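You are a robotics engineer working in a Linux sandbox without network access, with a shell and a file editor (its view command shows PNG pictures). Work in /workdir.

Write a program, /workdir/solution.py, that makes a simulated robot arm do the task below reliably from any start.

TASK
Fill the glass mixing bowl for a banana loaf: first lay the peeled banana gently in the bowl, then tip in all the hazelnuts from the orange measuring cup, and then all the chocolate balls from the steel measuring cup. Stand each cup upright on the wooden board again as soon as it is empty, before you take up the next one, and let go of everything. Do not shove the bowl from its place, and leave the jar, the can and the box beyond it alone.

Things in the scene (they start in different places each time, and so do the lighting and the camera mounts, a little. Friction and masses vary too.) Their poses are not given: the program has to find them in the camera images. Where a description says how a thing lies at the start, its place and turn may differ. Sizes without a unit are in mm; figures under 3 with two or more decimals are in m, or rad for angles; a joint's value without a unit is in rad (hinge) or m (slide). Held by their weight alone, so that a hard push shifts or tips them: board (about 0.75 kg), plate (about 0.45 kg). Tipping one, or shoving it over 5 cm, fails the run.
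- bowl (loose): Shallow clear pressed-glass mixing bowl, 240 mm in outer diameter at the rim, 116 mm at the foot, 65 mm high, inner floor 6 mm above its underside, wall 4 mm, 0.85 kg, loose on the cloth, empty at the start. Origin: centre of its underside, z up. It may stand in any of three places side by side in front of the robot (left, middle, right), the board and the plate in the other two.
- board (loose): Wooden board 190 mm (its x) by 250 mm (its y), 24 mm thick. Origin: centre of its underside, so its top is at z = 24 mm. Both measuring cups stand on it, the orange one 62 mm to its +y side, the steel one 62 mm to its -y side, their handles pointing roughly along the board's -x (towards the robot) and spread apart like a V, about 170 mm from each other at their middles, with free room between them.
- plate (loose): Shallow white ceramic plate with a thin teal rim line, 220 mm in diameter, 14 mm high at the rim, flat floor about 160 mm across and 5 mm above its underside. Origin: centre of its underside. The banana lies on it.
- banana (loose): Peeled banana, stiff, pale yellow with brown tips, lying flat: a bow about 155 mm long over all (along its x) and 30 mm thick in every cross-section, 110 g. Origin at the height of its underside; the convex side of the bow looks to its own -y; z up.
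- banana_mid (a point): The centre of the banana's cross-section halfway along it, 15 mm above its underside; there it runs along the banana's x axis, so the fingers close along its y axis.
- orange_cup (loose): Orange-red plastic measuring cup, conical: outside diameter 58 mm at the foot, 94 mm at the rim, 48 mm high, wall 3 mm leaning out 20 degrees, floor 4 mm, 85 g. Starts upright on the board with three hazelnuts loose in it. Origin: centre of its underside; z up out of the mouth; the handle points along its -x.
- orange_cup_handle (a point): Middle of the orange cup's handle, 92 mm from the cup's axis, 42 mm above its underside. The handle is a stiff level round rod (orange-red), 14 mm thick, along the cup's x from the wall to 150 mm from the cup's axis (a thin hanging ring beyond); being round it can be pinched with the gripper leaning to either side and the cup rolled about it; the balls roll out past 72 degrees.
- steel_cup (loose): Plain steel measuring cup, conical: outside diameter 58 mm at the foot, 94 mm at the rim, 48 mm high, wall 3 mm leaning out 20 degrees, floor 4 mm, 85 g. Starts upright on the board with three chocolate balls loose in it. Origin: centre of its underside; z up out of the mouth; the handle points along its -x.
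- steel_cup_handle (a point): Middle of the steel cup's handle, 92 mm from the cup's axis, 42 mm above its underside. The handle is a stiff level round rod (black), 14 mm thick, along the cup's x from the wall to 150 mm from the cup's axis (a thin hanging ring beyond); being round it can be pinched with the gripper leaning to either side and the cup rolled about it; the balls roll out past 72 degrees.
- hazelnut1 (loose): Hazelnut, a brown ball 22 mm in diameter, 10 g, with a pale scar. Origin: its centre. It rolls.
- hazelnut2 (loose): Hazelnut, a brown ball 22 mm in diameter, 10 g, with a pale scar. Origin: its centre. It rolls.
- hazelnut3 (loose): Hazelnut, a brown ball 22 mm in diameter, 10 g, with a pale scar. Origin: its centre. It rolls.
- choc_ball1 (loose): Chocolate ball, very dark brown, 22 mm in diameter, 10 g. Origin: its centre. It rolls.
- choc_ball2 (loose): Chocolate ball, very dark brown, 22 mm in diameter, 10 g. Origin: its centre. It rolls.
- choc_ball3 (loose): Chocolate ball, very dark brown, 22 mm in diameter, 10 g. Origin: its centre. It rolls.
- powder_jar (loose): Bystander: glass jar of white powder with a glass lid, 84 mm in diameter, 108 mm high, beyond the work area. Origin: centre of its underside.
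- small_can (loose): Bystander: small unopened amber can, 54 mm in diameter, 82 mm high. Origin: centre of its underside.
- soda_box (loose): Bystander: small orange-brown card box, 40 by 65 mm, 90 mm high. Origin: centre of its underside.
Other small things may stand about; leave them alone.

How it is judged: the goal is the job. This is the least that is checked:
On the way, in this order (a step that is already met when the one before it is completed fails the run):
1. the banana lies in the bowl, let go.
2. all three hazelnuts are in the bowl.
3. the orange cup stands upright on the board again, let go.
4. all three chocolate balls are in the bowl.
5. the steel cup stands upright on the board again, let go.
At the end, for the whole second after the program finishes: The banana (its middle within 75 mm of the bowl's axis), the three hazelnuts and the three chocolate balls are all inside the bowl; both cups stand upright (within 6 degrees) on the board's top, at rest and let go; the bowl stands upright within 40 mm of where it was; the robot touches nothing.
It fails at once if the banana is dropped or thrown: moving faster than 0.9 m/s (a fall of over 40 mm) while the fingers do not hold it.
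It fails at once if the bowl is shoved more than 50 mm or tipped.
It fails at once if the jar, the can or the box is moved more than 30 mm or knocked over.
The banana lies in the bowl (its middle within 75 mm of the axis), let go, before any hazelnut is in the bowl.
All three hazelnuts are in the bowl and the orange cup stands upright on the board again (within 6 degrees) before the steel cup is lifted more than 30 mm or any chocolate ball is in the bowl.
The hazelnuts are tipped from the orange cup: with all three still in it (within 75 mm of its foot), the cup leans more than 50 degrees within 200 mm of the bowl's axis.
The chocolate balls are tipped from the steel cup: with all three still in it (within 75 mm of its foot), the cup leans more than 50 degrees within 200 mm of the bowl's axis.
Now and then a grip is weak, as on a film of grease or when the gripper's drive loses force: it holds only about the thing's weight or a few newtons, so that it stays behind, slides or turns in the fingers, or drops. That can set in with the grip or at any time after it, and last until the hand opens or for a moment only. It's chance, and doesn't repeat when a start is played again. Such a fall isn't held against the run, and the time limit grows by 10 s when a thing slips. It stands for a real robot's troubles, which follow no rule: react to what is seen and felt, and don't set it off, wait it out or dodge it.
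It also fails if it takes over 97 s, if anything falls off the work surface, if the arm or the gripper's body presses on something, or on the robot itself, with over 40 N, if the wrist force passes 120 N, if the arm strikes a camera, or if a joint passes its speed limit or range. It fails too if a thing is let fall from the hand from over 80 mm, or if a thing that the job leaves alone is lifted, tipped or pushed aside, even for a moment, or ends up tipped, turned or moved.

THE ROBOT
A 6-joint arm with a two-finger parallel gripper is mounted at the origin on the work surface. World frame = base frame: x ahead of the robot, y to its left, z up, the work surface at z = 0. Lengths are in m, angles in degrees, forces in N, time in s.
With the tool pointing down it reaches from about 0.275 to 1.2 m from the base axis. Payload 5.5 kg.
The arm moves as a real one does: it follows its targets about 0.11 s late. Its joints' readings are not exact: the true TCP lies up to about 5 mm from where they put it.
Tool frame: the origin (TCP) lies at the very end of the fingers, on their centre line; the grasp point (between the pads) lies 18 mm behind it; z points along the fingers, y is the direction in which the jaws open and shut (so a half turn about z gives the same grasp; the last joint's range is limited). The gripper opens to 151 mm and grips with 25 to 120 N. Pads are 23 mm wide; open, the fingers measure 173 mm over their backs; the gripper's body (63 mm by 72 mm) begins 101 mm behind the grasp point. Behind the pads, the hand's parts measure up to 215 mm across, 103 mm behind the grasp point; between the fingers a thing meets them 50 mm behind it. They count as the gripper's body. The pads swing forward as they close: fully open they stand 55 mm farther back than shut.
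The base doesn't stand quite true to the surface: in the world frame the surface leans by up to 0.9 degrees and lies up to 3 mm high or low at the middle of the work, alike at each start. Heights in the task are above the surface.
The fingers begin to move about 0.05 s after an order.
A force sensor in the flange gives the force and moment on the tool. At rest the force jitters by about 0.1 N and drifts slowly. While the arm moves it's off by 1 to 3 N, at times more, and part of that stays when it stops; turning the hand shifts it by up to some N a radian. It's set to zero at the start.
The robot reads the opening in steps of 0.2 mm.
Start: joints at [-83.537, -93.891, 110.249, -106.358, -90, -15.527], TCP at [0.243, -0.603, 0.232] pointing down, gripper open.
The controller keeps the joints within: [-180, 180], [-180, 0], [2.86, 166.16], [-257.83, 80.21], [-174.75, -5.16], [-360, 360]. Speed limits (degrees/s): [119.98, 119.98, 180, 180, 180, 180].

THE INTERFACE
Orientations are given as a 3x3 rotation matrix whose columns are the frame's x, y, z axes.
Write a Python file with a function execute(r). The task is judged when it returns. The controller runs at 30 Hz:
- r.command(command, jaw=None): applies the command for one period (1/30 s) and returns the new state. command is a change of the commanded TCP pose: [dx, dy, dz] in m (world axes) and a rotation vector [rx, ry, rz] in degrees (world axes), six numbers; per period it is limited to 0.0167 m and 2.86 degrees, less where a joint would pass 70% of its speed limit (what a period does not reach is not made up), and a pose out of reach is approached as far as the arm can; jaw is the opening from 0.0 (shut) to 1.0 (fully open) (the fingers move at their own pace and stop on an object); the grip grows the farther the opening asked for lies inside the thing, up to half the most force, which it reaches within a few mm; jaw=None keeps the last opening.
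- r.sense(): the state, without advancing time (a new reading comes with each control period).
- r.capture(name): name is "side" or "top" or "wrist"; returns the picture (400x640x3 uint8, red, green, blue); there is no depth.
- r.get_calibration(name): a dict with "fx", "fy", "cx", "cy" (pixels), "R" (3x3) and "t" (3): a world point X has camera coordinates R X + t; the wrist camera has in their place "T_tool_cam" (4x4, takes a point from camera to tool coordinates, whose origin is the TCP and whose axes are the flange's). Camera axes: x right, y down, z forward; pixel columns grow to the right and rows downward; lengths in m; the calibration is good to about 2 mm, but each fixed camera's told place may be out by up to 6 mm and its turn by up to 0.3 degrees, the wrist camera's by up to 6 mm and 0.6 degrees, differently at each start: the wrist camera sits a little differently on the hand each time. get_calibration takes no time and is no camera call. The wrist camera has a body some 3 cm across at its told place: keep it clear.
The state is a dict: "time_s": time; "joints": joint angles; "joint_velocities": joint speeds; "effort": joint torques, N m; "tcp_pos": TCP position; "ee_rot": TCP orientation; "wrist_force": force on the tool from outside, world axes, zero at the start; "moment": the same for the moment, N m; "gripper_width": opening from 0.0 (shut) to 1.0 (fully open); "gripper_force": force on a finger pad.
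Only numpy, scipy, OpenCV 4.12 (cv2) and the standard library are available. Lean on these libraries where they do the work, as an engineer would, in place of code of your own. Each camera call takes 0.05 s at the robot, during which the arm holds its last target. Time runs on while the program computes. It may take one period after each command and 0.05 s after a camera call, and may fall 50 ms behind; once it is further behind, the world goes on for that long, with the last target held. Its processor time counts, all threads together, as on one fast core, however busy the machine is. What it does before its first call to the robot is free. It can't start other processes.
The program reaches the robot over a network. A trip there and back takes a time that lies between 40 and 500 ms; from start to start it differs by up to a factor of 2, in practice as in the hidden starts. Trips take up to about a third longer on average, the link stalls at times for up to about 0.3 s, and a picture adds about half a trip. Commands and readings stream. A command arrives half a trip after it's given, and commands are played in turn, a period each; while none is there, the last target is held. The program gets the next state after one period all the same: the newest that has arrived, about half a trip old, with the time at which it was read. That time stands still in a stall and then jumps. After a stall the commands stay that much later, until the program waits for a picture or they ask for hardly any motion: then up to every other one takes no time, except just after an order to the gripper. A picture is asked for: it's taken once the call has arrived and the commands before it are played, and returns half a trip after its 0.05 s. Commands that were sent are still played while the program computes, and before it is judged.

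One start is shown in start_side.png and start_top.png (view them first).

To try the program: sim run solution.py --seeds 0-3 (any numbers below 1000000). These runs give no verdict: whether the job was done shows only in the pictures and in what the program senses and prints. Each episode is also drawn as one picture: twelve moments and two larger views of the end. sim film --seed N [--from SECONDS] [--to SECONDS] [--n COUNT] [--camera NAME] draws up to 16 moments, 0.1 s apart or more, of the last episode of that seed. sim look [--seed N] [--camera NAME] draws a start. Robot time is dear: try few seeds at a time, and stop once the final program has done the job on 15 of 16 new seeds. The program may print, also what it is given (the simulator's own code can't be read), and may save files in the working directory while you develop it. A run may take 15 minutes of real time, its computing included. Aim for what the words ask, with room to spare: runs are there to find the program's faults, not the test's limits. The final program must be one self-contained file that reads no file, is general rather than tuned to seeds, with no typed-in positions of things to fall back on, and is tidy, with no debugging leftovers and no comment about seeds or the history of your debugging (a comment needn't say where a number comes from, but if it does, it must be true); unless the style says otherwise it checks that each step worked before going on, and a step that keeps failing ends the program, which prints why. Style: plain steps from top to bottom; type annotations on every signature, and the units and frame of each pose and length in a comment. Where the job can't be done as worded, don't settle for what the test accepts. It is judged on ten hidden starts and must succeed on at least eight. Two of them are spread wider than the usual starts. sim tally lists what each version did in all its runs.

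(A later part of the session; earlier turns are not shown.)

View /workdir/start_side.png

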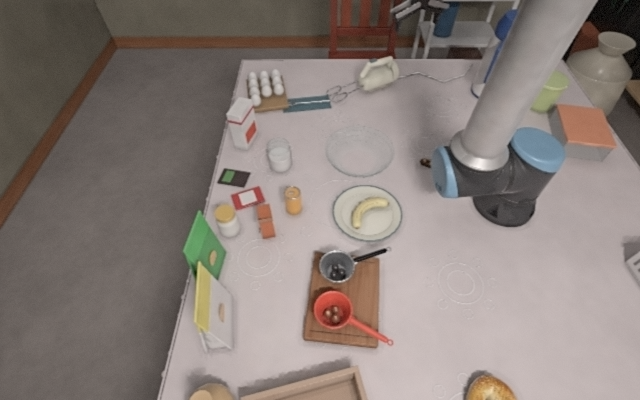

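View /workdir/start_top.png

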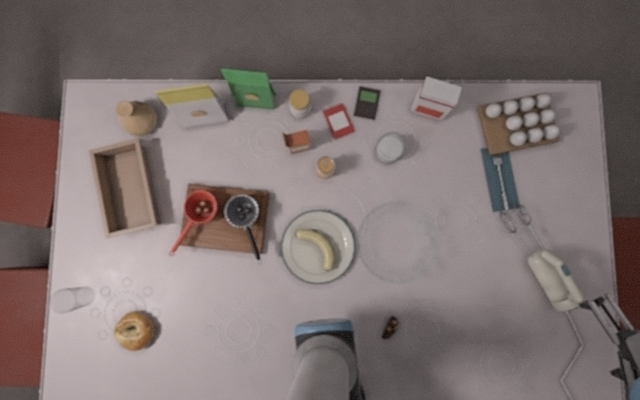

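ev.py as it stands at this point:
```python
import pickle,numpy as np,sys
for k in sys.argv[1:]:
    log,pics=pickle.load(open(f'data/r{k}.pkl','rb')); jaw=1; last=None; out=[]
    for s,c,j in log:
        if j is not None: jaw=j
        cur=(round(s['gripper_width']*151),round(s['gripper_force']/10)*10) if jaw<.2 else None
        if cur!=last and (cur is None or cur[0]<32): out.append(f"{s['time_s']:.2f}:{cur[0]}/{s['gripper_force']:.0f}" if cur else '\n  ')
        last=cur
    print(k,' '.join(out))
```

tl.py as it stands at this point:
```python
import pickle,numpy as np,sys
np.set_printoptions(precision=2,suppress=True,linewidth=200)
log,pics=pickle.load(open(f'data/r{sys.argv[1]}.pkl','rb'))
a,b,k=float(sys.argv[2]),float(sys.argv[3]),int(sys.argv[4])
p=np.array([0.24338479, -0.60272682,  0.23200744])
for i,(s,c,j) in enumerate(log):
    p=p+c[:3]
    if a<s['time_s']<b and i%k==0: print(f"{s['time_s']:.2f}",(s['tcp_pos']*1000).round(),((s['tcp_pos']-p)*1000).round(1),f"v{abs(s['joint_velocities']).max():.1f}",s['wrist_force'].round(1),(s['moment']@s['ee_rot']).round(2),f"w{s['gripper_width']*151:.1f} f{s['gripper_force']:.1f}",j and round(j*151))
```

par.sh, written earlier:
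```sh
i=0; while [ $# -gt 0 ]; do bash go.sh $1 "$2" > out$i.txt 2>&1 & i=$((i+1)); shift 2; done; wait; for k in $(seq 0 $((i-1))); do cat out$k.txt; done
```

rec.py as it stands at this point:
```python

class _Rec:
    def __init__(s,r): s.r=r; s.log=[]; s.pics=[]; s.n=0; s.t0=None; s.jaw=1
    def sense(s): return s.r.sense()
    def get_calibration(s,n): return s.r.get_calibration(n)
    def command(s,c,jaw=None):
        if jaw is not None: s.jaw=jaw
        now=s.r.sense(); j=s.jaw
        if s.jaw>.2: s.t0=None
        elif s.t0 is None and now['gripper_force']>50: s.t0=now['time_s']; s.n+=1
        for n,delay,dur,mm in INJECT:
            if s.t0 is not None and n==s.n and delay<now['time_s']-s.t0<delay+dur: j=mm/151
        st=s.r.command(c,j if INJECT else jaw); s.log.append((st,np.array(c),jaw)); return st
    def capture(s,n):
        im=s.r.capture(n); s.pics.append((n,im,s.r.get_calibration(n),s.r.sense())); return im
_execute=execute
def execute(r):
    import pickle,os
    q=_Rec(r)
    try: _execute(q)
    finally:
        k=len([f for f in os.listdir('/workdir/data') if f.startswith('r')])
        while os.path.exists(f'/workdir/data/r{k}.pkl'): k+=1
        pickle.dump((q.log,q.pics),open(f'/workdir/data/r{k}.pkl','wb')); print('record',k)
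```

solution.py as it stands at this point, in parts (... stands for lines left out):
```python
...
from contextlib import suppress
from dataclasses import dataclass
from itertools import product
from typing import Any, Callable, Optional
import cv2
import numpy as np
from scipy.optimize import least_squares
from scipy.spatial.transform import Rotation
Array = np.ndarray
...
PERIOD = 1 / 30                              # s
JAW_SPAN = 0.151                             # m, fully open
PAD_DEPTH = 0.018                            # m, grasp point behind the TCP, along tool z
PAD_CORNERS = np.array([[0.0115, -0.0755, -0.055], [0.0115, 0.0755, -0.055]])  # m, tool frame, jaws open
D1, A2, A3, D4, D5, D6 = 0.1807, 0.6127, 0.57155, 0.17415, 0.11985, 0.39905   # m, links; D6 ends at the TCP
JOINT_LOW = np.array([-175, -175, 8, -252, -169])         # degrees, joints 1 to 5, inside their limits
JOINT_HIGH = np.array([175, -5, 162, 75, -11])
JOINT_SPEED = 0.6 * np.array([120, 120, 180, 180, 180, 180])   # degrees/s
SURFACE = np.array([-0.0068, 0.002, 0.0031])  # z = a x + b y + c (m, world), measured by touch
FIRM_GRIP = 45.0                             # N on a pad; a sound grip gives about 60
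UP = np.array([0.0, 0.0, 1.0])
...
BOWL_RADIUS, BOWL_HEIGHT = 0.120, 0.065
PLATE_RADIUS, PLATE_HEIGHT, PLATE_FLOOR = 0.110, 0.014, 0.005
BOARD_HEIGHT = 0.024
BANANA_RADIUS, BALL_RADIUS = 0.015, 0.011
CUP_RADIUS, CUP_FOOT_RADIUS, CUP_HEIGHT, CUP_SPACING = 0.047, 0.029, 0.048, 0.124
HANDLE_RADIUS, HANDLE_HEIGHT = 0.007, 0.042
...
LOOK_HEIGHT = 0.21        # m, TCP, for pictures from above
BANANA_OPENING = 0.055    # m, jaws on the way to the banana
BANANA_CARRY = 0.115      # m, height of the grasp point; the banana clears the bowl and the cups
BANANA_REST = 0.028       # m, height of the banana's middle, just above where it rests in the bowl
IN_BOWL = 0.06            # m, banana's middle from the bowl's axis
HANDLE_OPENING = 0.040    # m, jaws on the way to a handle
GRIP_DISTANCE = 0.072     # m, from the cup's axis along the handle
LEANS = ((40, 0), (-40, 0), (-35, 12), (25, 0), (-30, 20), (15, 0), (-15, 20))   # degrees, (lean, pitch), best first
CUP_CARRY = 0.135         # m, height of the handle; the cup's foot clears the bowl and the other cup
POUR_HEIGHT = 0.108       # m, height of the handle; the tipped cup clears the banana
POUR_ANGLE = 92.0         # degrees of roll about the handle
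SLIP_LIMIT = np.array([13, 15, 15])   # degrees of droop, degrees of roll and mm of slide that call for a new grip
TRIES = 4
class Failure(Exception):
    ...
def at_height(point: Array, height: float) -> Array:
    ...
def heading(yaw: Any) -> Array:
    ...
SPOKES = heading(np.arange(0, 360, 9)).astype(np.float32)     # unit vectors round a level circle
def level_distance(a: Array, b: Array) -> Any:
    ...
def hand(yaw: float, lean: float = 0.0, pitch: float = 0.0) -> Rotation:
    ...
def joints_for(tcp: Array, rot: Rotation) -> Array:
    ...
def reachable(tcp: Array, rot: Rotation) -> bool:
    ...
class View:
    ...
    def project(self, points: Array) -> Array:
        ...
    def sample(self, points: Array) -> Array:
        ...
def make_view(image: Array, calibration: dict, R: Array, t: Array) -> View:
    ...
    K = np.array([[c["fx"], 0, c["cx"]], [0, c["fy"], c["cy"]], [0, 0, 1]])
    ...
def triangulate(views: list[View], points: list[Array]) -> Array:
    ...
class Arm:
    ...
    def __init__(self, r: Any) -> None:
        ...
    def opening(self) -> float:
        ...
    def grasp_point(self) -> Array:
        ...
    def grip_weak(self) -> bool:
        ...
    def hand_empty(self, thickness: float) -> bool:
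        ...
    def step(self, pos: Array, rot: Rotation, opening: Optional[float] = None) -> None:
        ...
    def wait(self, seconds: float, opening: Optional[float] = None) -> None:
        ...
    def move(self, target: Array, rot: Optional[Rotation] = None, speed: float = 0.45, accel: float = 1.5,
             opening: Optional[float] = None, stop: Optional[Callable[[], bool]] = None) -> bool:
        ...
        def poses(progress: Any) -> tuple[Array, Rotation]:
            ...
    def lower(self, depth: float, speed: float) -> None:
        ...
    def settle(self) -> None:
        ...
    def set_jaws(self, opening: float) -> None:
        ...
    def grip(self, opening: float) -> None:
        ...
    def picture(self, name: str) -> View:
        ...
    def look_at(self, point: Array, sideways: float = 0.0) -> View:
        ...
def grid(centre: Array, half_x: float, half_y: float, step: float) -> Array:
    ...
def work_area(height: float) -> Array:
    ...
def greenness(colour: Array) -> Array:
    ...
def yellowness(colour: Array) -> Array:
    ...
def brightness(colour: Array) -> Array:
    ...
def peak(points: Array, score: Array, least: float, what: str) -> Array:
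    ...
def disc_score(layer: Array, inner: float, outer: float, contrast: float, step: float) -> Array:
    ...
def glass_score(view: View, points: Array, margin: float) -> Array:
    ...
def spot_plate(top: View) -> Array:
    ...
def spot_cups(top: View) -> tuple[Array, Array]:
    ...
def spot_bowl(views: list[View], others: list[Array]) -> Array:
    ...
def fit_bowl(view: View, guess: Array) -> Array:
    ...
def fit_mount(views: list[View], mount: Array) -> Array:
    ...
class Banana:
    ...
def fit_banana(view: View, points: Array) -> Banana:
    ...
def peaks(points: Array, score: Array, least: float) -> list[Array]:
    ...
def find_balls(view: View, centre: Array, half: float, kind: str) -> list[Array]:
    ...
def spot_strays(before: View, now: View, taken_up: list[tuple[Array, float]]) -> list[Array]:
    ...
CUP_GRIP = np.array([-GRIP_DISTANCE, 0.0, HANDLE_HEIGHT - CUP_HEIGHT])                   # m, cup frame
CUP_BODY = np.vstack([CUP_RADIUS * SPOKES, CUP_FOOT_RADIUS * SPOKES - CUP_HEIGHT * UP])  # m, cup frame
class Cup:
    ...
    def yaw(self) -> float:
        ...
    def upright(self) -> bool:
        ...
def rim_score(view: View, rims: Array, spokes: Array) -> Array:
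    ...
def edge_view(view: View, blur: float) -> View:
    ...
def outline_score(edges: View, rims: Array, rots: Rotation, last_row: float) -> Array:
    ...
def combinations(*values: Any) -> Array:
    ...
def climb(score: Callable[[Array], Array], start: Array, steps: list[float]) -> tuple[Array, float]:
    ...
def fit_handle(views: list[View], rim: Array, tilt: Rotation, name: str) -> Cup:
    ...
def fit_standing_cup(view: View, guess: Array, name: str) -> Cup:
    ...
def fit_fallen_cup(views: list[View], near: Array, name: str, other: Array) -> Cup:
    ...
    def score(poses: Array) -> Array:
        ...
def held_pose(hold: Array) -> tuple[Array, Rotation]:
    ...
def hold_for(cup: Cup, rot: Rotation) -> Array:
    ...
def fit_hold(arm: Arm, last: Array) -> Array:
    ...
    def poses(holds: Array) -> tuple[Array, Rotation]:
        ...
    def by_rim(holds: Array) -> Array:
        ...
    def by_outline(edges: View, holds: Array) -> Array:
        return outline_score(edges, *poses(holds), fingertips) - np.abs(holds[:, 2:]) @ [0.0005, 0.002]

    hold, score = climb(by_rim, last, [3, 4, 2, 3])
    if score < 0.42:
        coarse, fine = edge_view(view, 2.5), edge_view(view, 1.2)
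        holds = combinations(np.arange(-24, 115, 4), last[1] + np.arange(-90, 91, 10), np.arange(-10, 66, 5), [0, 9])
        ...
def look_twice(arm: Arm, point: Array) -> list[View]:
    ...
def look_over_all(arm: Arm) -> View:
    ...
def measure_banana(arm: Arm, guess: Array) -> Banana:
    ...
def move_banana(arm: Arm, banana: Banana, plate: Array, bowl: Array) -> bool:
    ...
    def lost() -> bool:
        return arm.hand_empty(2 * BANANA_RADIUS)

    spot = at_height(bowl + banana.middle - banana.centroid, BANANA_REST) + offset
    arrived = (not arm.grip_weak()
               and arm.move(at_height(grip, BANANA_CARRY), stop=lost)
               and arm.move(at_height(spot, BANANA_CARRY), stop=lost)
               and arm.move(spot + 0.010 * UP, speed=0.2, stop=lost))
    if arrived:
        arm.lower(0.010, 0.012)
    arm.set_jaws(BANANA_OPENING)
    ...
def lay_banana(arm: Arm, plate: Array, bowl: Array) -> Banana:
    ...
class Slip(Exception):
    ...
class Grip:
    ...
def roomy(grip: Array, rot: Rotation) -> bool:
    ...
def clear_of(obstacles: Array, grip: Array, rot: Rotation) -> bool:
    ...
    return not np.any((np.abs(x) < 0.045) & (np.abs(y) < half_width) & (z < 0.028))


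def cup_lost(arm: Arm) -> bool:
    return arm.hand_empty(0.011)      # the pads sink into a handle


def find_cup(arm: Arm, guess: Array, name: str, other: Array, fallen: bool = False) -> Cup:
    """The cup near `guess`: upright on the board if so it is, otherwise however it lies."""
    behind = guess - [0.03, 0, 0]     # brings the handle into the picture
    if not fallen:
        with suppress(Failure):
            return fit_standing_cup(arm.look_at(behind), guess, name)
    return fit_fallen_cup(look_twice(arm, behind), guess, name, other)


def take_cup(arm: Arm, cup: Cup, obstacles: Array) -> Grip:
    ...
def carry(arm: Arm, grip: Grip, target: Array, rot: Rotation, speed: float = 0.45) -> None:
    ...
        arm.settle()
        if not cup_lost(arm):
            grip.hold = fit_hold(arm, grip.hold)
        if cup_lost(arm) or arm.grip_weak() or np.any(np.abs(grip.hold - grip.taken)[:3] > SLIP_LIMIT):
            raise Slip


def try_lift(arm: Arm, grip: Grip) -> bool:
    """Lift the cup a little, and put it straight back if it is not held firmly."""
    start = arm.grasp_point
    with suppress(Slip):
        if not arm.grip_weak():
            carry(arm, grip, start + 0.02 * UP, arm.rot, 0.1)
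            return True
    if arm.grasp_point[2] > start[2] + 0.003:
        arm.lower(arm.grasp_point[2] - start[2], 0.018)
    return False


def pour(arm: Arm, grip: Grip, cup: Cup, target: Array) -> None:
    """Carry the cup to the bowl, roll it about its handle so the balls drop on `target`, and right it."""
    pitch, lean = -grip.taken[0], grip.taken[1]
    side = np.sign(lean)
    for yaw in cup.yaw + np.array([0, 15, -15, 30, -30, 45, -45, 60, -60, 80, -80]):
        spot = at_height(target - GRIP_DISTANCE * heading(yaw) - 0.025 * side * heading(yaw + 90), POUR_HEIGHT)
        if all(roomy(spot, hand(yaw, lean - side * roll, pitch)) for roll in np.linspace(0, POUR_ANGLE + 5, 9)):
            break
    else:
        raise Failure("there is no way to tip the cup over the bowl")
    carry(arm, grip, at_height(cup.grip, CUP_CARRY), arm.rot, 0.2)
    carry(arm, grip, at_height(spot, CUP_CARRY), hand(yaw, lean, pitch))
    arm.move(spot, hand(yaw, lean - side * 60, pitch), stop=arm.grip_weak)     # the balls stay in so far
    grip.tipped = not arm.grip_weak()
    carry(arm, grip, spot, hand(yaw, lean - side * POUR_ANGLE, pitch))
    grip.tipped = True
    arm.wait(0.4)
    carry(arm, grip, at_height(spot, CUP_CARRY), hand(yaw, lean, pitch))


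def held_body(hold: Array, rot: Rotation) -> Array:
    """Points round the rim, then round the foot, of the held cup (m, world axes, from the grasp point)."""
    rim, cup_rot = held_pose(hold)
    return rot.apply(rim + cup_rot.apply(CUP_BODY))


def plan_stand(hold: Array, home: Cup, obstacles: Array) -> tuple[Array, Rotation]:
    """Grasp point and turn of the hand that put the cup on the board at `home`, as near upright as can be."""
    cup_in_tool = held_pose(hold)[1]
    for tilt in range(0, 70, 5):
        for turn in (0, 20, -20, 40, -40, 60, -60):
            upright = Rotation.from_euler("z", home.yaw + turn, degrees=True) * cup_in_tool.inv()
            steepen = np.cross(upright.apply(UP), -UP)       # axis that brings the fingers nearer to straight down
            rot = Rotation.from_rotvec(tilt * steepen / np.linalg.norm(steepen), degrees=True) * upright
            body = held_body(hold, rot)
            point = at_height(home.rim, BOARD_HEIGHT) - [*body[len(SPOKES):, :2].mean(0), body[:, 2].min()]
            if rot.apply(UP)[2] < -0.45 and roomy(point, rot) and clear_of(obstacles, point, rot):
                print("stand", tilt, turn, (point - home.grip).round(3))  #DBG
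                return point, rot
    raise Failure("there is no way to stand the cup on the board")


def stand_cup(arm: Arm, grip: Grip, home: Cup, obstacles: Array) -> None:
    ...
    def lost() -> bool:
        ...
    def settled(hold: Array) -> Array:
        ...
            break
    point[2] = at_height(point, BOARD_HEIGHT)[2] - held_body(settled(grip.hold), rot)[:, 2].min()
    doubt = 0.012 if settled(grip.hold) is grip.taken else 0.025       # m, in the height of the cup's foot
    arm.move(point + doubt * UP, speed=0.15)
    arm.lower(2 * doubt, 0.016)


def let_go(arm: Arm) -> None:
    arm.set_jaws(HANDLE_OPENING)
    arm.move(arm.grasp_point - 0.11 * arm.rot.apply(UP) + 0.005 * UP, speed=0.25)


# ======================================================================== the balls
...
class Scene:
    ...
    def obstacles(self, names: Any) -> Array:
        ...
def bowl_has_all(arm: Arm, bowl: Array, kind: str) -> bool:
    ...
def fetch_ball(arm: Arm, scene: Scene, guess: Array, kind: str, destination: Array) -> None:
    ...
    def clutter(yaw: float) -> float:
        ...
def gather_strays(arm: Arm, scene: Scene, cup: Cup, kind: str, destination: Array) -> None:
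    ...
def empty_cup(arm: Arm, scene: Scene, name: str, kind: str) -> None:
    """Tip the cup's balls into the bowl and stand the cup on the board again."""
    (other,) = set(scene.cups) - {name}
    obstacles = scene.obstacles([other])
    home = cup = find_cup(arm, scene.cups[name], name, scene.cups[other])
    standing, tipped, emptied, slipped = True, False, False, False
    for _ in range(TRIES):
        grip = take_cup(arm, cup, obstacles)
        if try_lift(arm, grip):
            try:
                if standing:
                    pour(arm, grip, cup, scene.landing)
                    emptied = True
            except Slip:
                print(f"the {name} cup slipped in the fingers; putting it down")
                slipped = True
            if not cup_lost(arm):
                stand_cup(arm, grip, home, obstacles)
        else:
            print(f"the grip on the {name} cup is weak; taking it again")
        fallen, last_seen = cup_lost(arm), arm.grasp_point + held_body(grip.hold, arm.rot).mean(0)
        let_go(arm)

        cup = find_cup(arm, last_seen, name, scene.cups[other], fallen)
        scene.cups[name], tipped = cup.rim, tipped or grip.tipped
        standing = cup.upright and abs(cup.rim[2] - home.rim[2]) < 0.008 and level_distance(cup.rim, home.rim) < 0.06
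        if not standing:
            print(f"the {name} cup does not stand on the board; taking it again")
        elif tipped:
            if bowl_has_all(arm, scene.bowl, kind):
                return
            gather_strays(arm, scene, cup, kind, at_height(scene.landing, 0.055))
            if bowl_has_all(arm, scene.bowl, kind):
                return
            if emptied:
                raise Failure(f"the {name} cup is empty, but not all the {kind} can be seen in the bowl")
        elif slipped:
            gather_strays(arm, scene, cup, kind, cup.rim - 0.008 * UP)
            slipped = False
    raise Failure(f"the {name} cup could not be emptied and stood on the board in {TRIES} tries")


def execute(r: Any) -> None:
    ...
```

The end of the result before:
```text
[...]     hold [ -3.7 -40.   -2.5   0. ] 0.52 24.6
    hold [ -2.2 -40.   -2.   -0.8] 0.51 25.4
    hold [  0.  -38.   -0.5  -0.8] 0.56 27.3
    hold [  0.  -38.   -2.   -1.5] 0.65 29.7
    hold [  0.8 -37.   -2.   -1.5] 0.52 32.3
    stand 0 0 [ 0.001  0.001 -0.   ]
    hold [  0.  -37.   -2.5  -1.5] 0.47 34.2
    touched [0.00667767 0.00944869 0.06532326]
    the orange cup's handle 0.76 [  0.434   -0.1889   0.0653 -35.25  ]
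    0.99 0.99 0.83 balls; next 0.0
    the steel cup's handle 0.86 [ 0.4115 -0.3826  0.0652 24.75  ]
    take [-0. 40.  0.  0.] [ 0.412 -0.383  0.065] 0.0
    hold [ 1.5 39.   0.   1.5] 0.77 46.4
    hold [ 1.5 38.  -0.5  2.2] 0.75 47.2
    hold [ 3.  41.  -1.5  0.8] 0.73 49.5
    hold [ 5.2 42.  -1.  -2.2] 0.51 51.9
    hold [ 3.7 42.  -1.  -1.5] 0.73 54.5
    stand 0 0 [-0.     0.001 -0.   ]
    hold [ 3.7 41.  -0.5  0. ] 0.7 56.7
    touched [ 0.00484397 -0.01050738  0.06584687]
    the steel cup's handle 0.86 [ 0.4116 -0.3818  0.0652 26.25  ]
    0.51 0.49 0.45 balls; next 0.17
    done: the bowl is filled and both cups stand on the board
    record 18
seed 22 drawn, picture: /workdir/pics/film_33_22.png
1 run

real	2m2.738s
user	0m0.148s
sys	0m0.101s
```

```bash
cd /workdir; python3 ev.py 17 19;python3 - <<'E'
import pickle,cv2,numpy as np
ims=[]
for k,n in ((19,8),(17,4)):
    log,pics=pickle.load(open(f'data/r{k}.pkl','rb'))
    sel=pics[-n:] if k==19 else [pics[i] for i in (-5,-4,-3,-1)]
    ims+=[p[1][...,::-1] for p in sel]
cv2.imwrite('w.png',np.vstack([np.hstack(ims[i:i+3]) for i in (0,3,6,9)]))
E
python3 tl.py 19 60.5 64 3
```

View /workdir/w.png

```text
17 8.92:30/46 8.95:29/58 
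   19.07:30/0 19.11:24/0 19.14:19/0 19.18:14/2 19.21:10/62 
   41.24:30/0 41.27:24/0 41.31:19/0 41.34:14/2 41.38:10/59 50.11:10/53 50.14:15/0 50.17:19/0 50.21:20/0 50.86:9/64 52.49:9/65 52.56:9/65 52.89:9/66 53.02:9/77 53.16:9/74 53.62:9/75 53.72:9/89 53.75:9/96 53.82:9/108 53.88:9/117 53.95:9/95 53.98:9/97 55.28:9/106 55.48:9/104 
  
19 8.51:29/58 10.38:31/17 10.74:27/0 10.78:22/0 10.81:17/0 10.83:15/0 10.94:15/25 10.97:15/46 
   18.28:27/0 18.31:23/0 18.35:16/0 18.38:12/35 18.42:10/61 18.65:13/20 18.68:13/8 
   23.53:27/0 23.57:22/0 23.60:16/0 23.63:12/35 23.67:10/61 
   45.70:27/0 45.73:22/0 45.77:16/0 45.80:12/32 45.83:10/62 51.23:12/24 51.26:14/4 52.92:14/8 52.97:14/5 53.07:14/5 54.17:14/4 62.53:14/5 
  
60.60 [ 518. -388.  210.] [-5.9 -4.9  9.3] v21.8 [-3.1 -0.6 -3.8] [-2.64 -1.51 -0.04] w13.9 f2.3 None
60.70 [ 521. -385.  205.] [-7.9 -6.6 12.6] v40.6 [-2.9 -0.7 -3.6] [-2.61 -1.59 -0.02] w13.9 f2.3 None
60.80 [ 526. -381.  197.] [-7.6 -6.4 12.2] v47.6 [-3.6 -0.2 -3.8] [-2.59 -1.72 -0.03] w13.9 f2.3 None
60.90 [ 531. -377.  189.] [-5.1 -4.3  8.1] v40.3 [-3.  -1.2 -5.2] [-2.52 -1.85 -0.03] w13.9 f2.2 None
61.00 [ 534. -374.  183.] [-1.7 -1.4  2.6] v22.1 [-3.6 -1.8 -6.1] [-2.49 -1.93 -0.02] w13.9 f2.2 None
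61.10 [ 536. -373.  181.] [-0.3 -0.2  0.3] v4.7 [-3.  -1.8 -5.3] [-2.4  -1.95 -0.04] w13.9 f2.2 None
61.52 [ 536. -373.  180.] [-0.   0.   0.7] v0.1 [-3.7 -1.3 -5.2] [-2.38 -1.96 -0.01] w13.9 f2.2 None
61.63 [ 536. -373.  180.] [-0.   0.  10.6] v2.2 [-3.9 -1.2 -4.7] [-2.28 -1.9  -0.03] w13.9 f2.2 None
61.73 [ 536. -373.  176.] [ 0.  -0.2 20.4] v15.6 [-3.9 -1.5 -3.1] [-2.19 -1.78 -0.04] w13.9 f2.1 None
61.83 [ 536. -373.  164.] [ 0.1 -0.3 15.9] v22.5 [-3.9 -1.6 -3.2] [-2.03 -1.76  0.06] w13.9 f3.0 None
61.93 [ 536. -373.  152.] [-0.1  0.   4.3] v12.8 [-3.9 -1.  -5.9] [-2.55 -2.06 -0.02] w13.9 f2.7 None
62.03 [ 536. -373.  148.] [-0.   0.1  0.5] v2.5 [-3.7 -1.4 -3.6] [-2.09 -1.64  0.03] w13.9 f2.2 None
62.13 [ 536. -373.  148.] [ 0.  -0.1  0.1] v0.3 [-3.8 -1.5 -3.3] [-1.96 -1.48  0.06] w13.9 f2.4 None
62.20 [ 536. -373.  148.] [ 0.  -0.1  1.2] v0.3 [-3.6 -1.3 -3.3] [-1.96 -1.5   0.05] w13.9 f2.4 None
62.33 [ 536. -373.  148.] [ 0.  -0.2  2.6] v0.9 [-4.1 -1.5 -2.6] [-1.89 -1.34  0.06] w13.9 f2.6 None
62.43 [ 536. -373.  147.] [ 0.1 -0.3  3.4] v2.3 [-4.  -1.9 -1.3] [-1.7  -1.09  0.09] w13.9 f3.3 None
62.53 [ 536. -373.  146.] [ 0.1 -0.3  3.6] v3.0 [-4.5 -2.3 -0.1] [-1.43 -0.73  0.14] w13.9 f5.3 None
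62.63 [ 536. -373.  144.] [ 0.1 -0.4 -1. ] v3.1 [-5.  -3.2  1.6] [-1.09 -0.26  0.19] w13.9 f7.7 None
62.73 [ 536. -373.  143.] [ 0.1 -0.4 -2. ] v3.6 [-4.2 -2.  -1.6] [-1.29 -1.07  0.25] w13.9 f10.0 None
62.83 [ 536. -373.  145.] [ 0.1 -0.1 -0.4] v1.5 [-3.5 -0.7 -2.9] [-1.6  -1.62  0.13] w13.9 f6.6 None
62.93 [ 536. -373.  145.] [ 0.  -0.1  0.1] v0.5 [-3.7 -1.1 -3.2] [-1.73 -1.68  0.13] w13.9 f5.8 40
63.03 [ 536. -373.  145.] [ 0. -0.  0.] v0.3 [-3.9 -1.4 -4.6] [-2.2  -1.82  0.03] w25.4 f0.1 40
63.13 [ 536. -373.  145.] [-0.  0. -0.] v0.1 [-3.8 -1.2 -5. ] [-2.26 -1.88  0.02] w39.6 f0.1 40
63.23 [ 536. -373.  145.] [ 4.6  0.6 -2.9] v0.2 [-3.5 -1.5 -4.8] [-2.18 -1.78  0.02] w40.1 f0.0 None
63.33 [ 534. -373.  146.] [ 16.    2.  -10.3] v17.4 [-2.  -1.5 -5.8] [-2.19 -1.82  0.01] w40.1 f0.0 None
63.43 [ 527. -374.  151.] [ 27.1   3.5 -17.5] v48.8 [-2.1 -1.2 -5.1] [-2.19 -1.83  0.02] w40.1 f0.0 None
63.53 [ 512. -376.  160.] [ 33.2   4.1 -21.5] v72.1 [-3.3 -1.2 -6.1] [-2.18 -1.82  0.02] w40.1 f0.0 None
63.63 [ 493. -378.  172.] [ 32.9   3.8 -21.3] v79.4 [-3.4 -0.5 -5.9] [-2.17 -1.81  0.03] w40.1 f0.0 None
63.73 [ 473. -381.  185.] [ 26.3   2.7 -17. ] v70.1 [-3.6  0.1 -4.2] [-2.15 -1.81  0.02] w40.1 f0.0 None
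63.83 [ 456. -383.  196.] [14.5  1.2 -9.3] v49.1 [-4.7 -1.4 -4.4] [-2.16 -1.81  0.03] w40.1 f0.0 None
63.92 [ 446. -384.  202.] [ 4.1 -0.3 -2.7] v24.4 [-5.  -1.3 -3.7] [-2.16 -1.8   0.02] w40.1 f0.0 151
```

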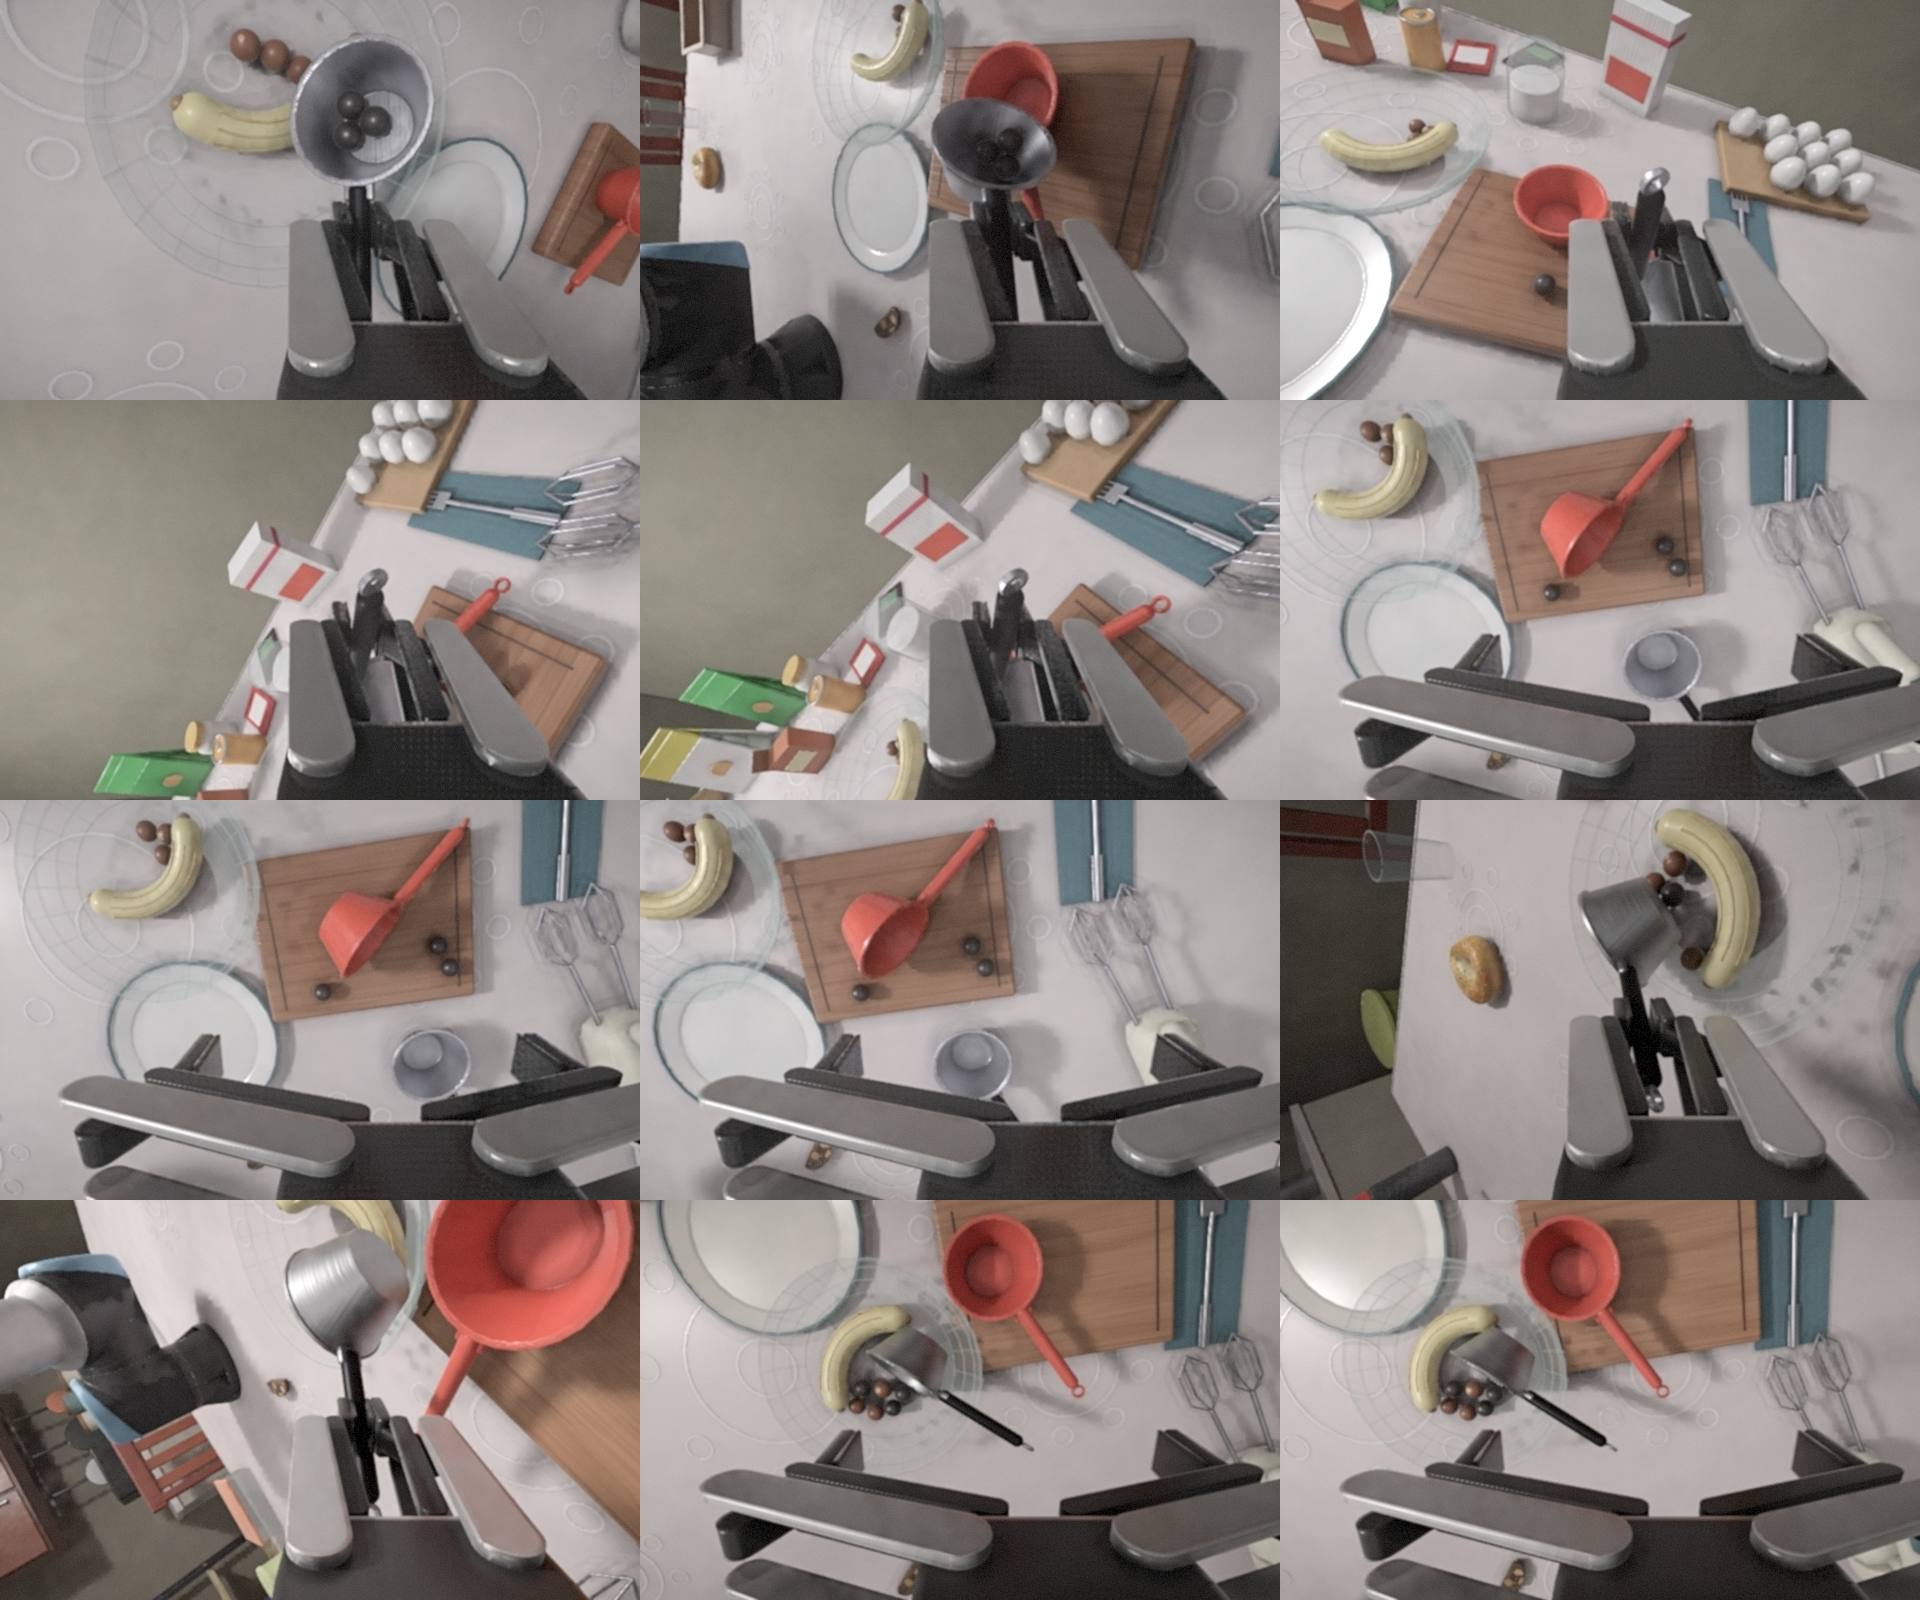

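```bash
cd /workdir; python3 - <<'E'
s=open('solution.py').read()
s=s.replace("combinations(np.arange(-24, 115, 4), last[1] + np.arange(-90, 91, 10), np.arange(-10, 66, 5), [0, 9])","combinations(np.arange(-28, 113, 4), last[1] + np.arange(-180, 180, 10), np.arange(-12, 61, 6), [0, 9])")
s=s.replace('''    arm.move(spot, hand(yaw, lean - side * 60, pitch), stop=arm.grip_weak)     # the balls stay in so far
    grip.tipped = not arm.grip_weak()
    carry(arm, grip, spot, hand(yaw, lean - side * POUR_ANGLE, pitch))
    grip.tipped = True
    arm.wait(0.4)
''','''    for roll in (60, POUR_ANGLE):       # the second, slower part lets the balls run out
        arm.move(spot, hand(yaw, lean - side * roll, pitch))
    grip.tipped = True
    arm.wait(0.5)
    check_grip(arm, grip)
''')
a=s.index('def carry'); b=s.index('def try_lift')
s=s[:a]+'''def check_grip(arm: Arm, grip: Grip) -> None:
    """Raise Slip unless the cup is felt and seen to be held as it was taken."""
    arm.settle()
    if not cup_lost(arm):
        grip.hold = fit_hold(arm, grip.hold)
    if cup_lost(arm) or arm.grip_weak() or not same_hold(grip.hold, grip.taken):
        raise Slip


def carry(arm: Arm, grip: Grip, target: Array, rot: Rotation, speed: float = 0.45) -> None:
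    """Move with the cup, stopping to check the grip whenever it is felt to weaken, and at the end."""
    arrived = False
    while not arrived:
        arrived = arm.move(target, rot, speed, accel=1.2, stop=arm.grip_weak)
        check_grip(arm, grip)


'''+s[b:]
s=s.replace('''def find_cup(''','''def same_hold(a: Array, b: Array) -> bool:
    return bool(np.all(np.abs(a - b)[:3] < SLIP_LIMIT))


def find_cup(''')
a=s.index('def plan_stand'); b=s.index('def let_go')
s=s[:a]+'''def stand_point(hold: Array, rot: Rotation, home: Cup) -> Array:
    """Grasp point at which the held cup's foot meets the board at `home`."""
    body = held_body(hold, rot)
    return at_height(home.rim, BOARD_HEIGHT) - [*body[len(SPOKES):, :2].mean(0), body[:, 2].min()]


def plan_stand(arm: Arm, hold: Array, home: Cup, obstacles: Array) -> Rotation:
    """The turn of the hand that has the cup as near upright at `home` as the arm can manage."""
    side = np.copysign(1.0, -arm.rot.as_matrix()[2, 1])     # the side the hand leans to now
    for tilt, turn in product(range(0, 90, 5), (0, 20, -20, 40, -40, 60, -60)):
        if arm.grip_weak():       # the cup swings between the pads: the flatter they lie, the more level it hangs
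            rot = hand(home.yaw + turn, side * (58 - tilt))
        else:
            upright = Rotation.from_euler("z", home.yaw + turn, degrees=True) * held_pose(hold)[1].inv()
            steepen = np.cross(upright.apply(UP), -UP)      # axis that brings the fingers nearer to straight down
            rot = Rotation.from_rotvec(tilt * steepen / np.linalg.norm(steepen), degrees=True) * upright
        point = stand_point(hold, rot, home)
        if rot.apply(UP)[2] < -0.45 and roomy(point, rot) and clear_of(obstacles, point, rot):
            print("stand", tilt, turn, arm.grip_weak(), (point - home.grip).round(3))  #DBG
            return rot
    raise Failure("there is no way to stand the cup on the board")


def stand_cup(arm: Arm, grip: Grip, home: Cup, obstacles: Array) -> None:
    """Carry the firmly held cup back and lower it until it is felt to stand at `home`."""
    rot = plan_stand(arm, grip.taken, home, obstacles)
    point = stand_point(grip.taken, rot, home)
    hang = -held_body(grip.taken, arm.rot)[:, 2].min()
    high = at_height(arm.grasp_point, CUP_CARRY - HANDLE_HEIGHT + hang)
    if high[2] > arm.grasp_point[2] + 0.01:
        carry(arm, grip, high, arm.rot, 0.2)
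    carry(arm, grip, at_height(point, CUP_CARRY - HANDLE_HEIGHT + hang), rot)
    point[2] = max(point[2], stand_point(grip.hold, rot, home)[2] - 0.004)
    arm.move(point + 0.012 * UP, speed=0.15, stop=arm.grip_weak)
    arm.lower(arm.grasp_point[2] - point[2] + 0.012, 0.016)


def rescue_cup(arm: Arm, grip: Grip, home: Cup, obstacles: Array) -> None:
    """Bring a cup that has slipped in the fingers down on the board, unless it drops on the way."""
    def lost() -> bool:
        return cup_lost(arm)

    height = CUP_CARRY - HANDLE_HEIGHT + GRIP_DISTANCE + CUP_RADIUS      # m, lets the cup hang straight down
    if lost() or not arm.move(at_height(arm.grasp_point, height), speed=0.15, stop=lost):
        return
    grip.hold = fit_hold(arm, grip.hold)
    rot = plan_stand(arm, grip.hold, home, obstacles)
    if not arm.move(at_height(stand_point(grip.hold, rot, home), height), rot, accel=0.6, stop=lost):
        return
    grip.hold = fit_hold(arm, grip.hold)
    point = stand_point(grip.hold, rot, home)
    if arm.move(point + 0.025 * UP, speed=0.12, stop=lost):
        arm.lower(0.05, 0.016)


'''+s[b:]
s=s.replace('''                    emptied = True
            except Slip:
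                print(f"the {name} cup slipped in the fingers; putting it down")
                slipped = True
            if not cup_lost(arm):
                stand_cup(arm, grip, home, obstacles)
''','''                    emptied = True
                stand_cup(arm, grip, home, obstacles)
            except Slip:
                print(f"the {name} cup slipped in the fingers; putting it down")
                slipped = True
                rescue_cup(arm, grip, home, obstacles)
''')
s=s.replace('''               and arm.move(at_height(spot, BANANA_CARRY), stop=lost)
               and arm.move(spot + 0.010 * UP, speed=0.2, stop=lost))
    if arrived:
        arm.lower(0.010, 0.012)
''','''               and arm.move(at_height(spot, BANANA_CARRY), stop=lost))
    if arrived:
        arm.move(spot + 0.010 * UP, speed=0.15, stop=arm.grip_weak)
        if not lost():
            arm.lower(arm.grasp_point[2] - spot[2], 0.012)
''')
open('solution.py','w').write(s)
s=open('rec.py').read()
s=s.replace("s.t0=now['time_s']; s.n+=1","s.t0=now['time_s']; s.c=0\n        if s.t0 is not None and now['time_s']-s.t0>.9 and not s.c: s.c=1; s.n+=1").replace("n==s.n and","n==s.n and s.c and")
open('rec.py','w').write(s)
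E
time bash par.sh 5 "(3,2.8,0.25,13.9)" 20 "(3,5.2,99,13.8)" 21 "(3,8.6,0.35,20)" 22 "(2,2.4,0.35,20)"
```

```text
seed 5: stopped at 46.52 s: the program stopped with an error, or used up its computing time (46.52 s, 0.08 s of it while the program computed)
  peaks (forces smoothed over 0.04 s; joint_speed as a share of its limit): {'wrist_N': 14.07, 'joint_speed': 0.57}
  printed:
    Traceback (most recent call last):
      File "/workdir/dev_2538.py", line 1038, in execute
        try: _execute(q)
             ~~~~~~~~^^^
      File "/workdir/dev_2538.py", line 1013, in execute
        empty_cup(arm, scene, "steel", "chocolate balls")
        ~~~~~~~~~^^^^^^^^^^^^^^^^^^^^^^^^^^^^^^^^^^^^^^^^
      File "/workdir/dev_2538.py", line 962, in empty_cup
        pour(arm, grip, cup, scene.landing)
        ~~~~^^^^^^^^^^^^^^^^^^^^^^^^^^^^^^^
      File "/workdir/dev_2538.py", line 806, in pour
        carry(arm, grip, at_height(spot, CUP_CARRY), hand(yaw, lean, pitch))
        ~~~~~^^^^^^^^^^^^^^^^^^^^^^^^^^^^^^^^^^^^^^^^^^^^^^^^^^^^^^^^^^^^^^^
      File "/workdir/dev_2538.py", line 780, in carry
        check_grip(arm, grip)
        ~~~~~~~~~~^^^^^^^^^^^
      File "/workdir/dev_2538.py", line 770, in check_grip
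        grip.hold = fit_hold(arm, grip.hold)
                    ~~~~~~~~^^^^^^^^^^^^^^^^
      File "/workdir/dev_2538.py", line 608, in fit_hold
        starts = holds[np.argsort(-by_outline(coarse, holds))[:12]]
                                   ~~~~~~~~~~^^^^^^^^^^^^^^^
      File "/workdir/dev_2538.py", line 602, in by_outline
      File "/workdir/dev_2538.py", line 495, in outline_score
        xx, xy, yy = np.moveaxis(cv2.remap(edges.image, middles, None, cv2.INTER_LINEAR), -1, 0)
                                 ~~~~~~~~~^^^^^^^^^^^^^^^^^^^^^^^^^^^^^^^^^^^^^^^^^^^^^^
    cv2.error: OpenCV(4.12.0) /io/opencv/modules/imgproc/src/imgwarp.cpp:1713: error: (-215:Assertion failed) dst.cols < SHRT_MAX && dst.rows < SHRT_MAX && src.cols < SHRT_MAX && src.rows < SHRT_MAX in function 'remap'
    
    mount [-6.1 -1.5 -0.3] [-0.   0.7  0.  -0.7]
    the bowl's rim 0.93 [ 0.407  -0.366   0.0646]
    banana height 0.019016219440497542
    the orange cup's handle 0.75 [  0.4382   0.3264   0.0663 -33.75  ]
    take [ -0. -40.   0.   0.] [0.438 0.326 0.066] 0.0
    hold [ -2.2 -41.   -1.    0. ] 0.54 19.7
    hold [ -2.2 -41.   -0.5   0. ] 0.56 20.6
    hold [ -0.8 -41.   -1.5   0. ] 0.57 23.1
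    hold [  0.8 -40.    0.   -3.8] 0.62 25.9
    hold [  0.8 -40.   -0.5  -3.8] 0.54 28.1
    stand 0 0 False [-0.001 -0.001  0.   ]
    hold [ -1.5 -42.    0.   -3.8] 0.54 30.7
    touched [0.00642805 0.00962025 0.06509264]
    the orange cup's handle 0.75 [  0.438    0.3255   0.0663 -33.    ]
    1.0 1.0 0.83 balls; next 0.0
    the steel cup's handle 0.92 [ 0.433   0.128   0.0661 30.    ]
    take [-0. 40.  0.  0.] [0.433 0.128 0.066] 0.0
    hold [-3.  40.  -0.5  3. ] 0.65 43.8
    hold [-3.  42.  -0.5  2.2] 0.59 44.7
    record 21
seed 5 drawn, picture: /workdir/pics/film_38_5.png
1 run
seed 20: stopped at 47.68 s: the program stopped with an error, or used up its computing time (47.68 s, 0.08 s of it while the program computed)
  peaks (forces smoothed over 0.04 s; joint_speed as a share of its limit): {'wrist_N': 15.16, 'joint_speed': 0.59}
  printed:
    Traceback (most recent call last):
      File "/workdir/dev_25746.py", line 1038, in execute
        try: _execute(q)
             ~~~~~~~~^^^
      File "/workdir/dev_25746.py", line 1013, in execute
        empty_cup(arm, scene, "steel", "chocolate balls")
        ~~~~~~~~~^^^^^^^^^^^^^^^^^^^^^^^^^^^^^^^^^^^^^^^^
      File "/workdir/dev_25746.py", line 962, in empty_cup
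        pour(arm, grip, cup, scene.landing)
        ~~~~^^^^^^^^^^^^^^^^^^^^^^^^^^^^^^^
      File "/workdir/dev_25746.py", line 811, in pour
        check_grip(arm, grip)
        ~~~~~~~~~~^^^^^^^^^^^
      File "/workdir/dev_25746.py", line 770, in check_grip
        grip.hold = fit_hold(arm, grip.hold)
                    ~~~~~~~~^^^^^^^^^^^^^^^^
      File "/workdir/dev_25746.py", line 608, in fit_hold
        starts = holds[np.argsort(-by_outline(coarse, holds))[:12]]
                                   ~~~~~~~~~~^^^^^^^^^^^^^^^
      File "/workdir/dev_25746.py", line 602, in by_outline
      File "/workdir/dev_25746.py", line 495, in outline_score
        xx, xy, yy = np.moveaxis(cv2.remap(edges.image, middles, None, cv2.INTER_LINEAR), -1, 0)
                                 ~~~~~~~~~^^^^^^^^^^^^^^^^^^^^^^^^^^^^^^^^^^^^^^^^^^^^^^
    cv2.error: OpenCV(4.12.0) /io/opencv/modules/imgproc/src/imgwarp.cpp:1713: error: (-215:Assertion failed) dst.cols < SHRT_MAX && dst.rows < SHRT_MAX && src.cols < SHRT_MAX && src.rows < SHRT_MAX in function 'remap'
    
    mount [-2.2 -0.1  4.4] [-0.  -0.5  0.   0.5]
    the bowl's rim 0.77 [0.505  0.242  0.0652]
    banana height 0.021756747903461836
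    the orange cup's handle 0.63 [  0.4945  -0.1951   0.0649 -30.75  ]
    take [ -0. -40.   0.   0.] [ 0.494 -0.195  0.065] 0.0
    hold [ -3. -41.   2.   0.] 0.49 19.8
    hold [  0.  -41.    2.   -4.5] 0.57 20.6
    hold [  0.8 -39.    1.5  -3. ] 0.56 22.6
    hold [  0.8 -40.    2.   -3.8] 0.66 25.3
    hold [  0.8 -41.    1.5  -5.2] 0.56 27.5
    stand 0 0 False [-0.002 -0.003  0.   ]
    hold [  0.  -41.    1.   -5.2] 0.55 29.5
    touched [0.00591575 0.00994348 0.06563776]
    the orange cup's handle 0.62 [  0.4937  -0.1994   0.0648 -31.5   ]
    0.98 0.97 0.93 balls; next 0.0
    the steel cup's handle 0.85 [ 0.4792 -0.3791  0.0647 18.75  ]
    take [-0. 40.  0.  0.] [ 0.479 -0.379  0.065] 0.0
    hold [ 1.5 40.   1.5  0. ] 0.77 41.6
    hold [ 1.5 40.   1.5  0.8] 0.75 42.4
    hold [ 1.5 40.   1.5  0.8] 0.69 44.8
    record 22
seed 20 drawn, picture: /workdir/pics/film_36_20.png
1 run
seed 21: stopped at 50.14 s: the program stopped with an error, or used up its computing time (50.14 s, 0.08 s of it while the program computed)
  peaks (forces smoothed over 0.04 s; joint_speed as a share of its limit): {'wrist_N': 12.72, 'joint_speed': 0.58}
  printed:
    Traceback (most recent call last):
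      File "/workdir/dev_14748.py", line 1038, in execute
        try: _execute(q)
             ~~~~~~~~^^^
      File "/workdir/dev_14748.py", line 1013, in execute
        empty_cup(arm, scene, "steel", "chocolate balls")
        ~~~~~~~~~^^^^^^^^^^^^^^^^^^^^^^^^^^^^^^^^^^^^^^^^
      File "/workdir/dev_14748.py", line 962, in empty_cup
        pour(arm, grip, cup, scene.landing)
        ~~~~^^^^^^^^^^^^^^^^^^^^^^^^^^^^^^^
      File "/workdir/dev_14748.py", line 812, in pour
        carry(arm, grip, at_height(spot, CUP_CARRY), hand(yaw, lean, pitch))
        ~~~~~^^^^^^^^^^^^^^^^^^^^^^^^^^^^^^^^^^^^^^^^^^^^^^^^^^^^^^^^^^^^^^^
      File "/workdir/dev_14748.py", line 780, in carry
        check_grip(arm, grip)
        ~~~~~~~~~~^^^^^^^^^^^
      File "/workdir/dev_14748.py", line 770, in check_grip
        grip.hold = fit_hold(arm, grip.hold)
                    ~~~~~~~~^^^^^^^^^^^^^^^^
      File "/workdir/dev_14748.py", line 608, in fit_hold
        starts = holds[np.argsort(-by_outline(coarse, holds))[:12]]
                                   ~~~~~~~~~~^^^^^^^^^^^^^^^
      File "/workdir/dev_14748.py", line 602, in by_outline
      File "/workdir/dev_14748.py", line 495, in outline_score
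        xx, xy, yy = np.moveaxis(cv2.remap(edges.image, middles, None, cv2.INTER_LINEAR), -1, 0)
                                 ~~~~~~~~~^^^^^^^^^^^^^^^^^^^^^^^^^^^^^^^^^^^^^^^^^^^^^^
    cv2.error: OpenCV(4.12.0) /io/opencv/modules/imgproc/src/imgwarp.cpp:1713: error: (-215:Assertion failed) dst.cols < SHRT_MAX && dst.rows < SHRT_MAX && src.cols < SHRT_MAX && src.rows < SHRT_MAX in function 'remap'
    
    mount [-4.  -0.6  3.9] [ 0.   0.3 -0.  -0.3]
    the bowl's rim 0.84 [0.509  0.316  0.0653]
    banana height 0.019698807970025177
    the orange cup's handle 0.72 [  0.5431  -0.1186   0.0647 -23.25  ]
    take [  0. -40.   0.   0.] [ 0.543 -0.119  0.065] 0.0
    hold [  0. -40.  -2.  -3.] 0.46 20.2
    hold [  4.5 -41.   -1.5  -3.8] 0.56 21.0
    hold [  4.5 -39.   -1.5  -3. ] 0.53 23.1
    hold [  4.5 -40.   -1.5  -3. ] 0.67 25.8
    hold [  5.3 -38.   -2.   -1.5] 0.49 27.9
    stand 0 0 False [-0.    -0.001 -0.   ]
    hold [  3.8 -40.   -2.   -1.5] 0.53 30.0
    touched [0.00456726 0.01063058 0.07134613]
    the orange cup's handle 0.72 [  0.5389  -0.1213   0.0647 -25.5   ]
    1.0 1.0 0.93 balls; next 0.0
    the steel cup's handle 0.96 [ 0.5561 -0.3077  0.0644 31.5   ]
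    take [-0. 40.  0.  0.] [ 0.556 -0.308  0.064] 0.0
    hold [-0.  40.   1.   2.2] 0.75 41.9
    hold [-0.  40.   1.5  2.2] 0.73 42.7
    hold [ 0.7 40.   1.   2.2] 0.67 45.1
    hold [-2.3 38.  -1.   2.2] 0.51 47.8
    record 23
seed 21 drawn, picture: /workdir/pics/film_35_21.png
1 run
seed 22: stopped at 21.67 s: the program stopped with an error, or used up its computing time (21.67 s, 0.08 s of it while the program computed)
  peaks (forces smoothed over 0.04 s; joint_speed as a share of its limit): {'wrist_N': 11.98, 'joint_speed': 0.59}
  printed:
    Traceback (most recent call last):
      File "/workdir/dev_11479.py", line 1038, in execute
        try: _execute(q)
             ~~~~~~~~^^^
      File "/workdir/dev_11479.py", line 1012, in execute
        empty_cup(arm, scene, "orange", "hazelnuts")
        ~~~~~~~~~^^^^^^^^^^^^^^^^^^^^^^^^^^^^^^^^^^^
      File "/workdir/dev_11479.py", line 962, in empty_cup
        pour(arm, grip, cup, scene.landing)
        ~~~~^^^^^^^^^^^^^^^^^^^^^^^^^^^^^^^
      File "/workdir/dev_11479.py", line 806, in pour
        carry(arm, grip, at_height(spot, CUP_CARRY), hand(yaw, lean, pitch))
        ~~~~~^^^^^^^^^^^^^^^^^^^^^^^^^^^^^^^^^^^^^^^^^^^^^^^^^^^^^^^^^^^^^^^
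      File "/workdir/dev_11479.py", line 780, in carry
        check_grip(arm, grip)
        ~~~~~~~~~~^^^^^^^^^^^
      File "/workdir/dev_11479.py", line 770, in check_grip
        grip.hold = fit_hold(arm, grip.hold)
                    ~~~~~~~~^^^^^^^^^^^^^^^^
      File "/workdir/dev_11479.py", line 608, in fit_hold
        starts = holds[np.argsort(-by_outline(coarse, holds))[:12]]
                                   ~~~~~~~~~~^^^^^^^^^^^^^^^
      File "/workdir/dev_11479.py", line 602, in by_outline
      File "/workdir/dev_11479.py", line 495, in outline_score
        xx, xy, yy = np.moveaxis(cv2.remap(edges.image, middles, None, cv2.INTER_LINEAR), -1, 0)
                                 ~~~~~~~~~^^^^^^^^^^^^^^^^^^^^^^^^^^^^^^^^^^^^^^^^^^^^^^
    cv2.error: OpenCV(4.12.0) /io/opencv/modules/imgproc/src/imgwarp.cpp:1713: error: (-215:Assertion failed) dst.cols < SHRT_MAX && dst.rows < SHRT_MAX && src.cols < SHRT_MAX && src.rows < SHRT_MAX in function 'remap'
    
    mount [-0.1 -0.9  0.3] [ 0. -1.  0.  1.]
    the bowl's rim 0.74 [0.523 0.196 0.065]
    banana height 0.01709489182452935
    the orange cup's handle 0.75 [  0.4341  -0.1886   0.0653 -36.    ]
    take [ -0. -40.   0.   0.] [ 0.434 -0.189  0.065] 0.0
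    hold [ -3. -40.  -2.   0.] 0.51 19.3
    hold [ -3. -40.  -2.   0.] 0.51 20.1
    record 20
seed 22 drawn, picture: /workdir/pics/film_37_22.png
1 run

real	1m31.737s
user	0m0.189s
sys	0m0.071s
```

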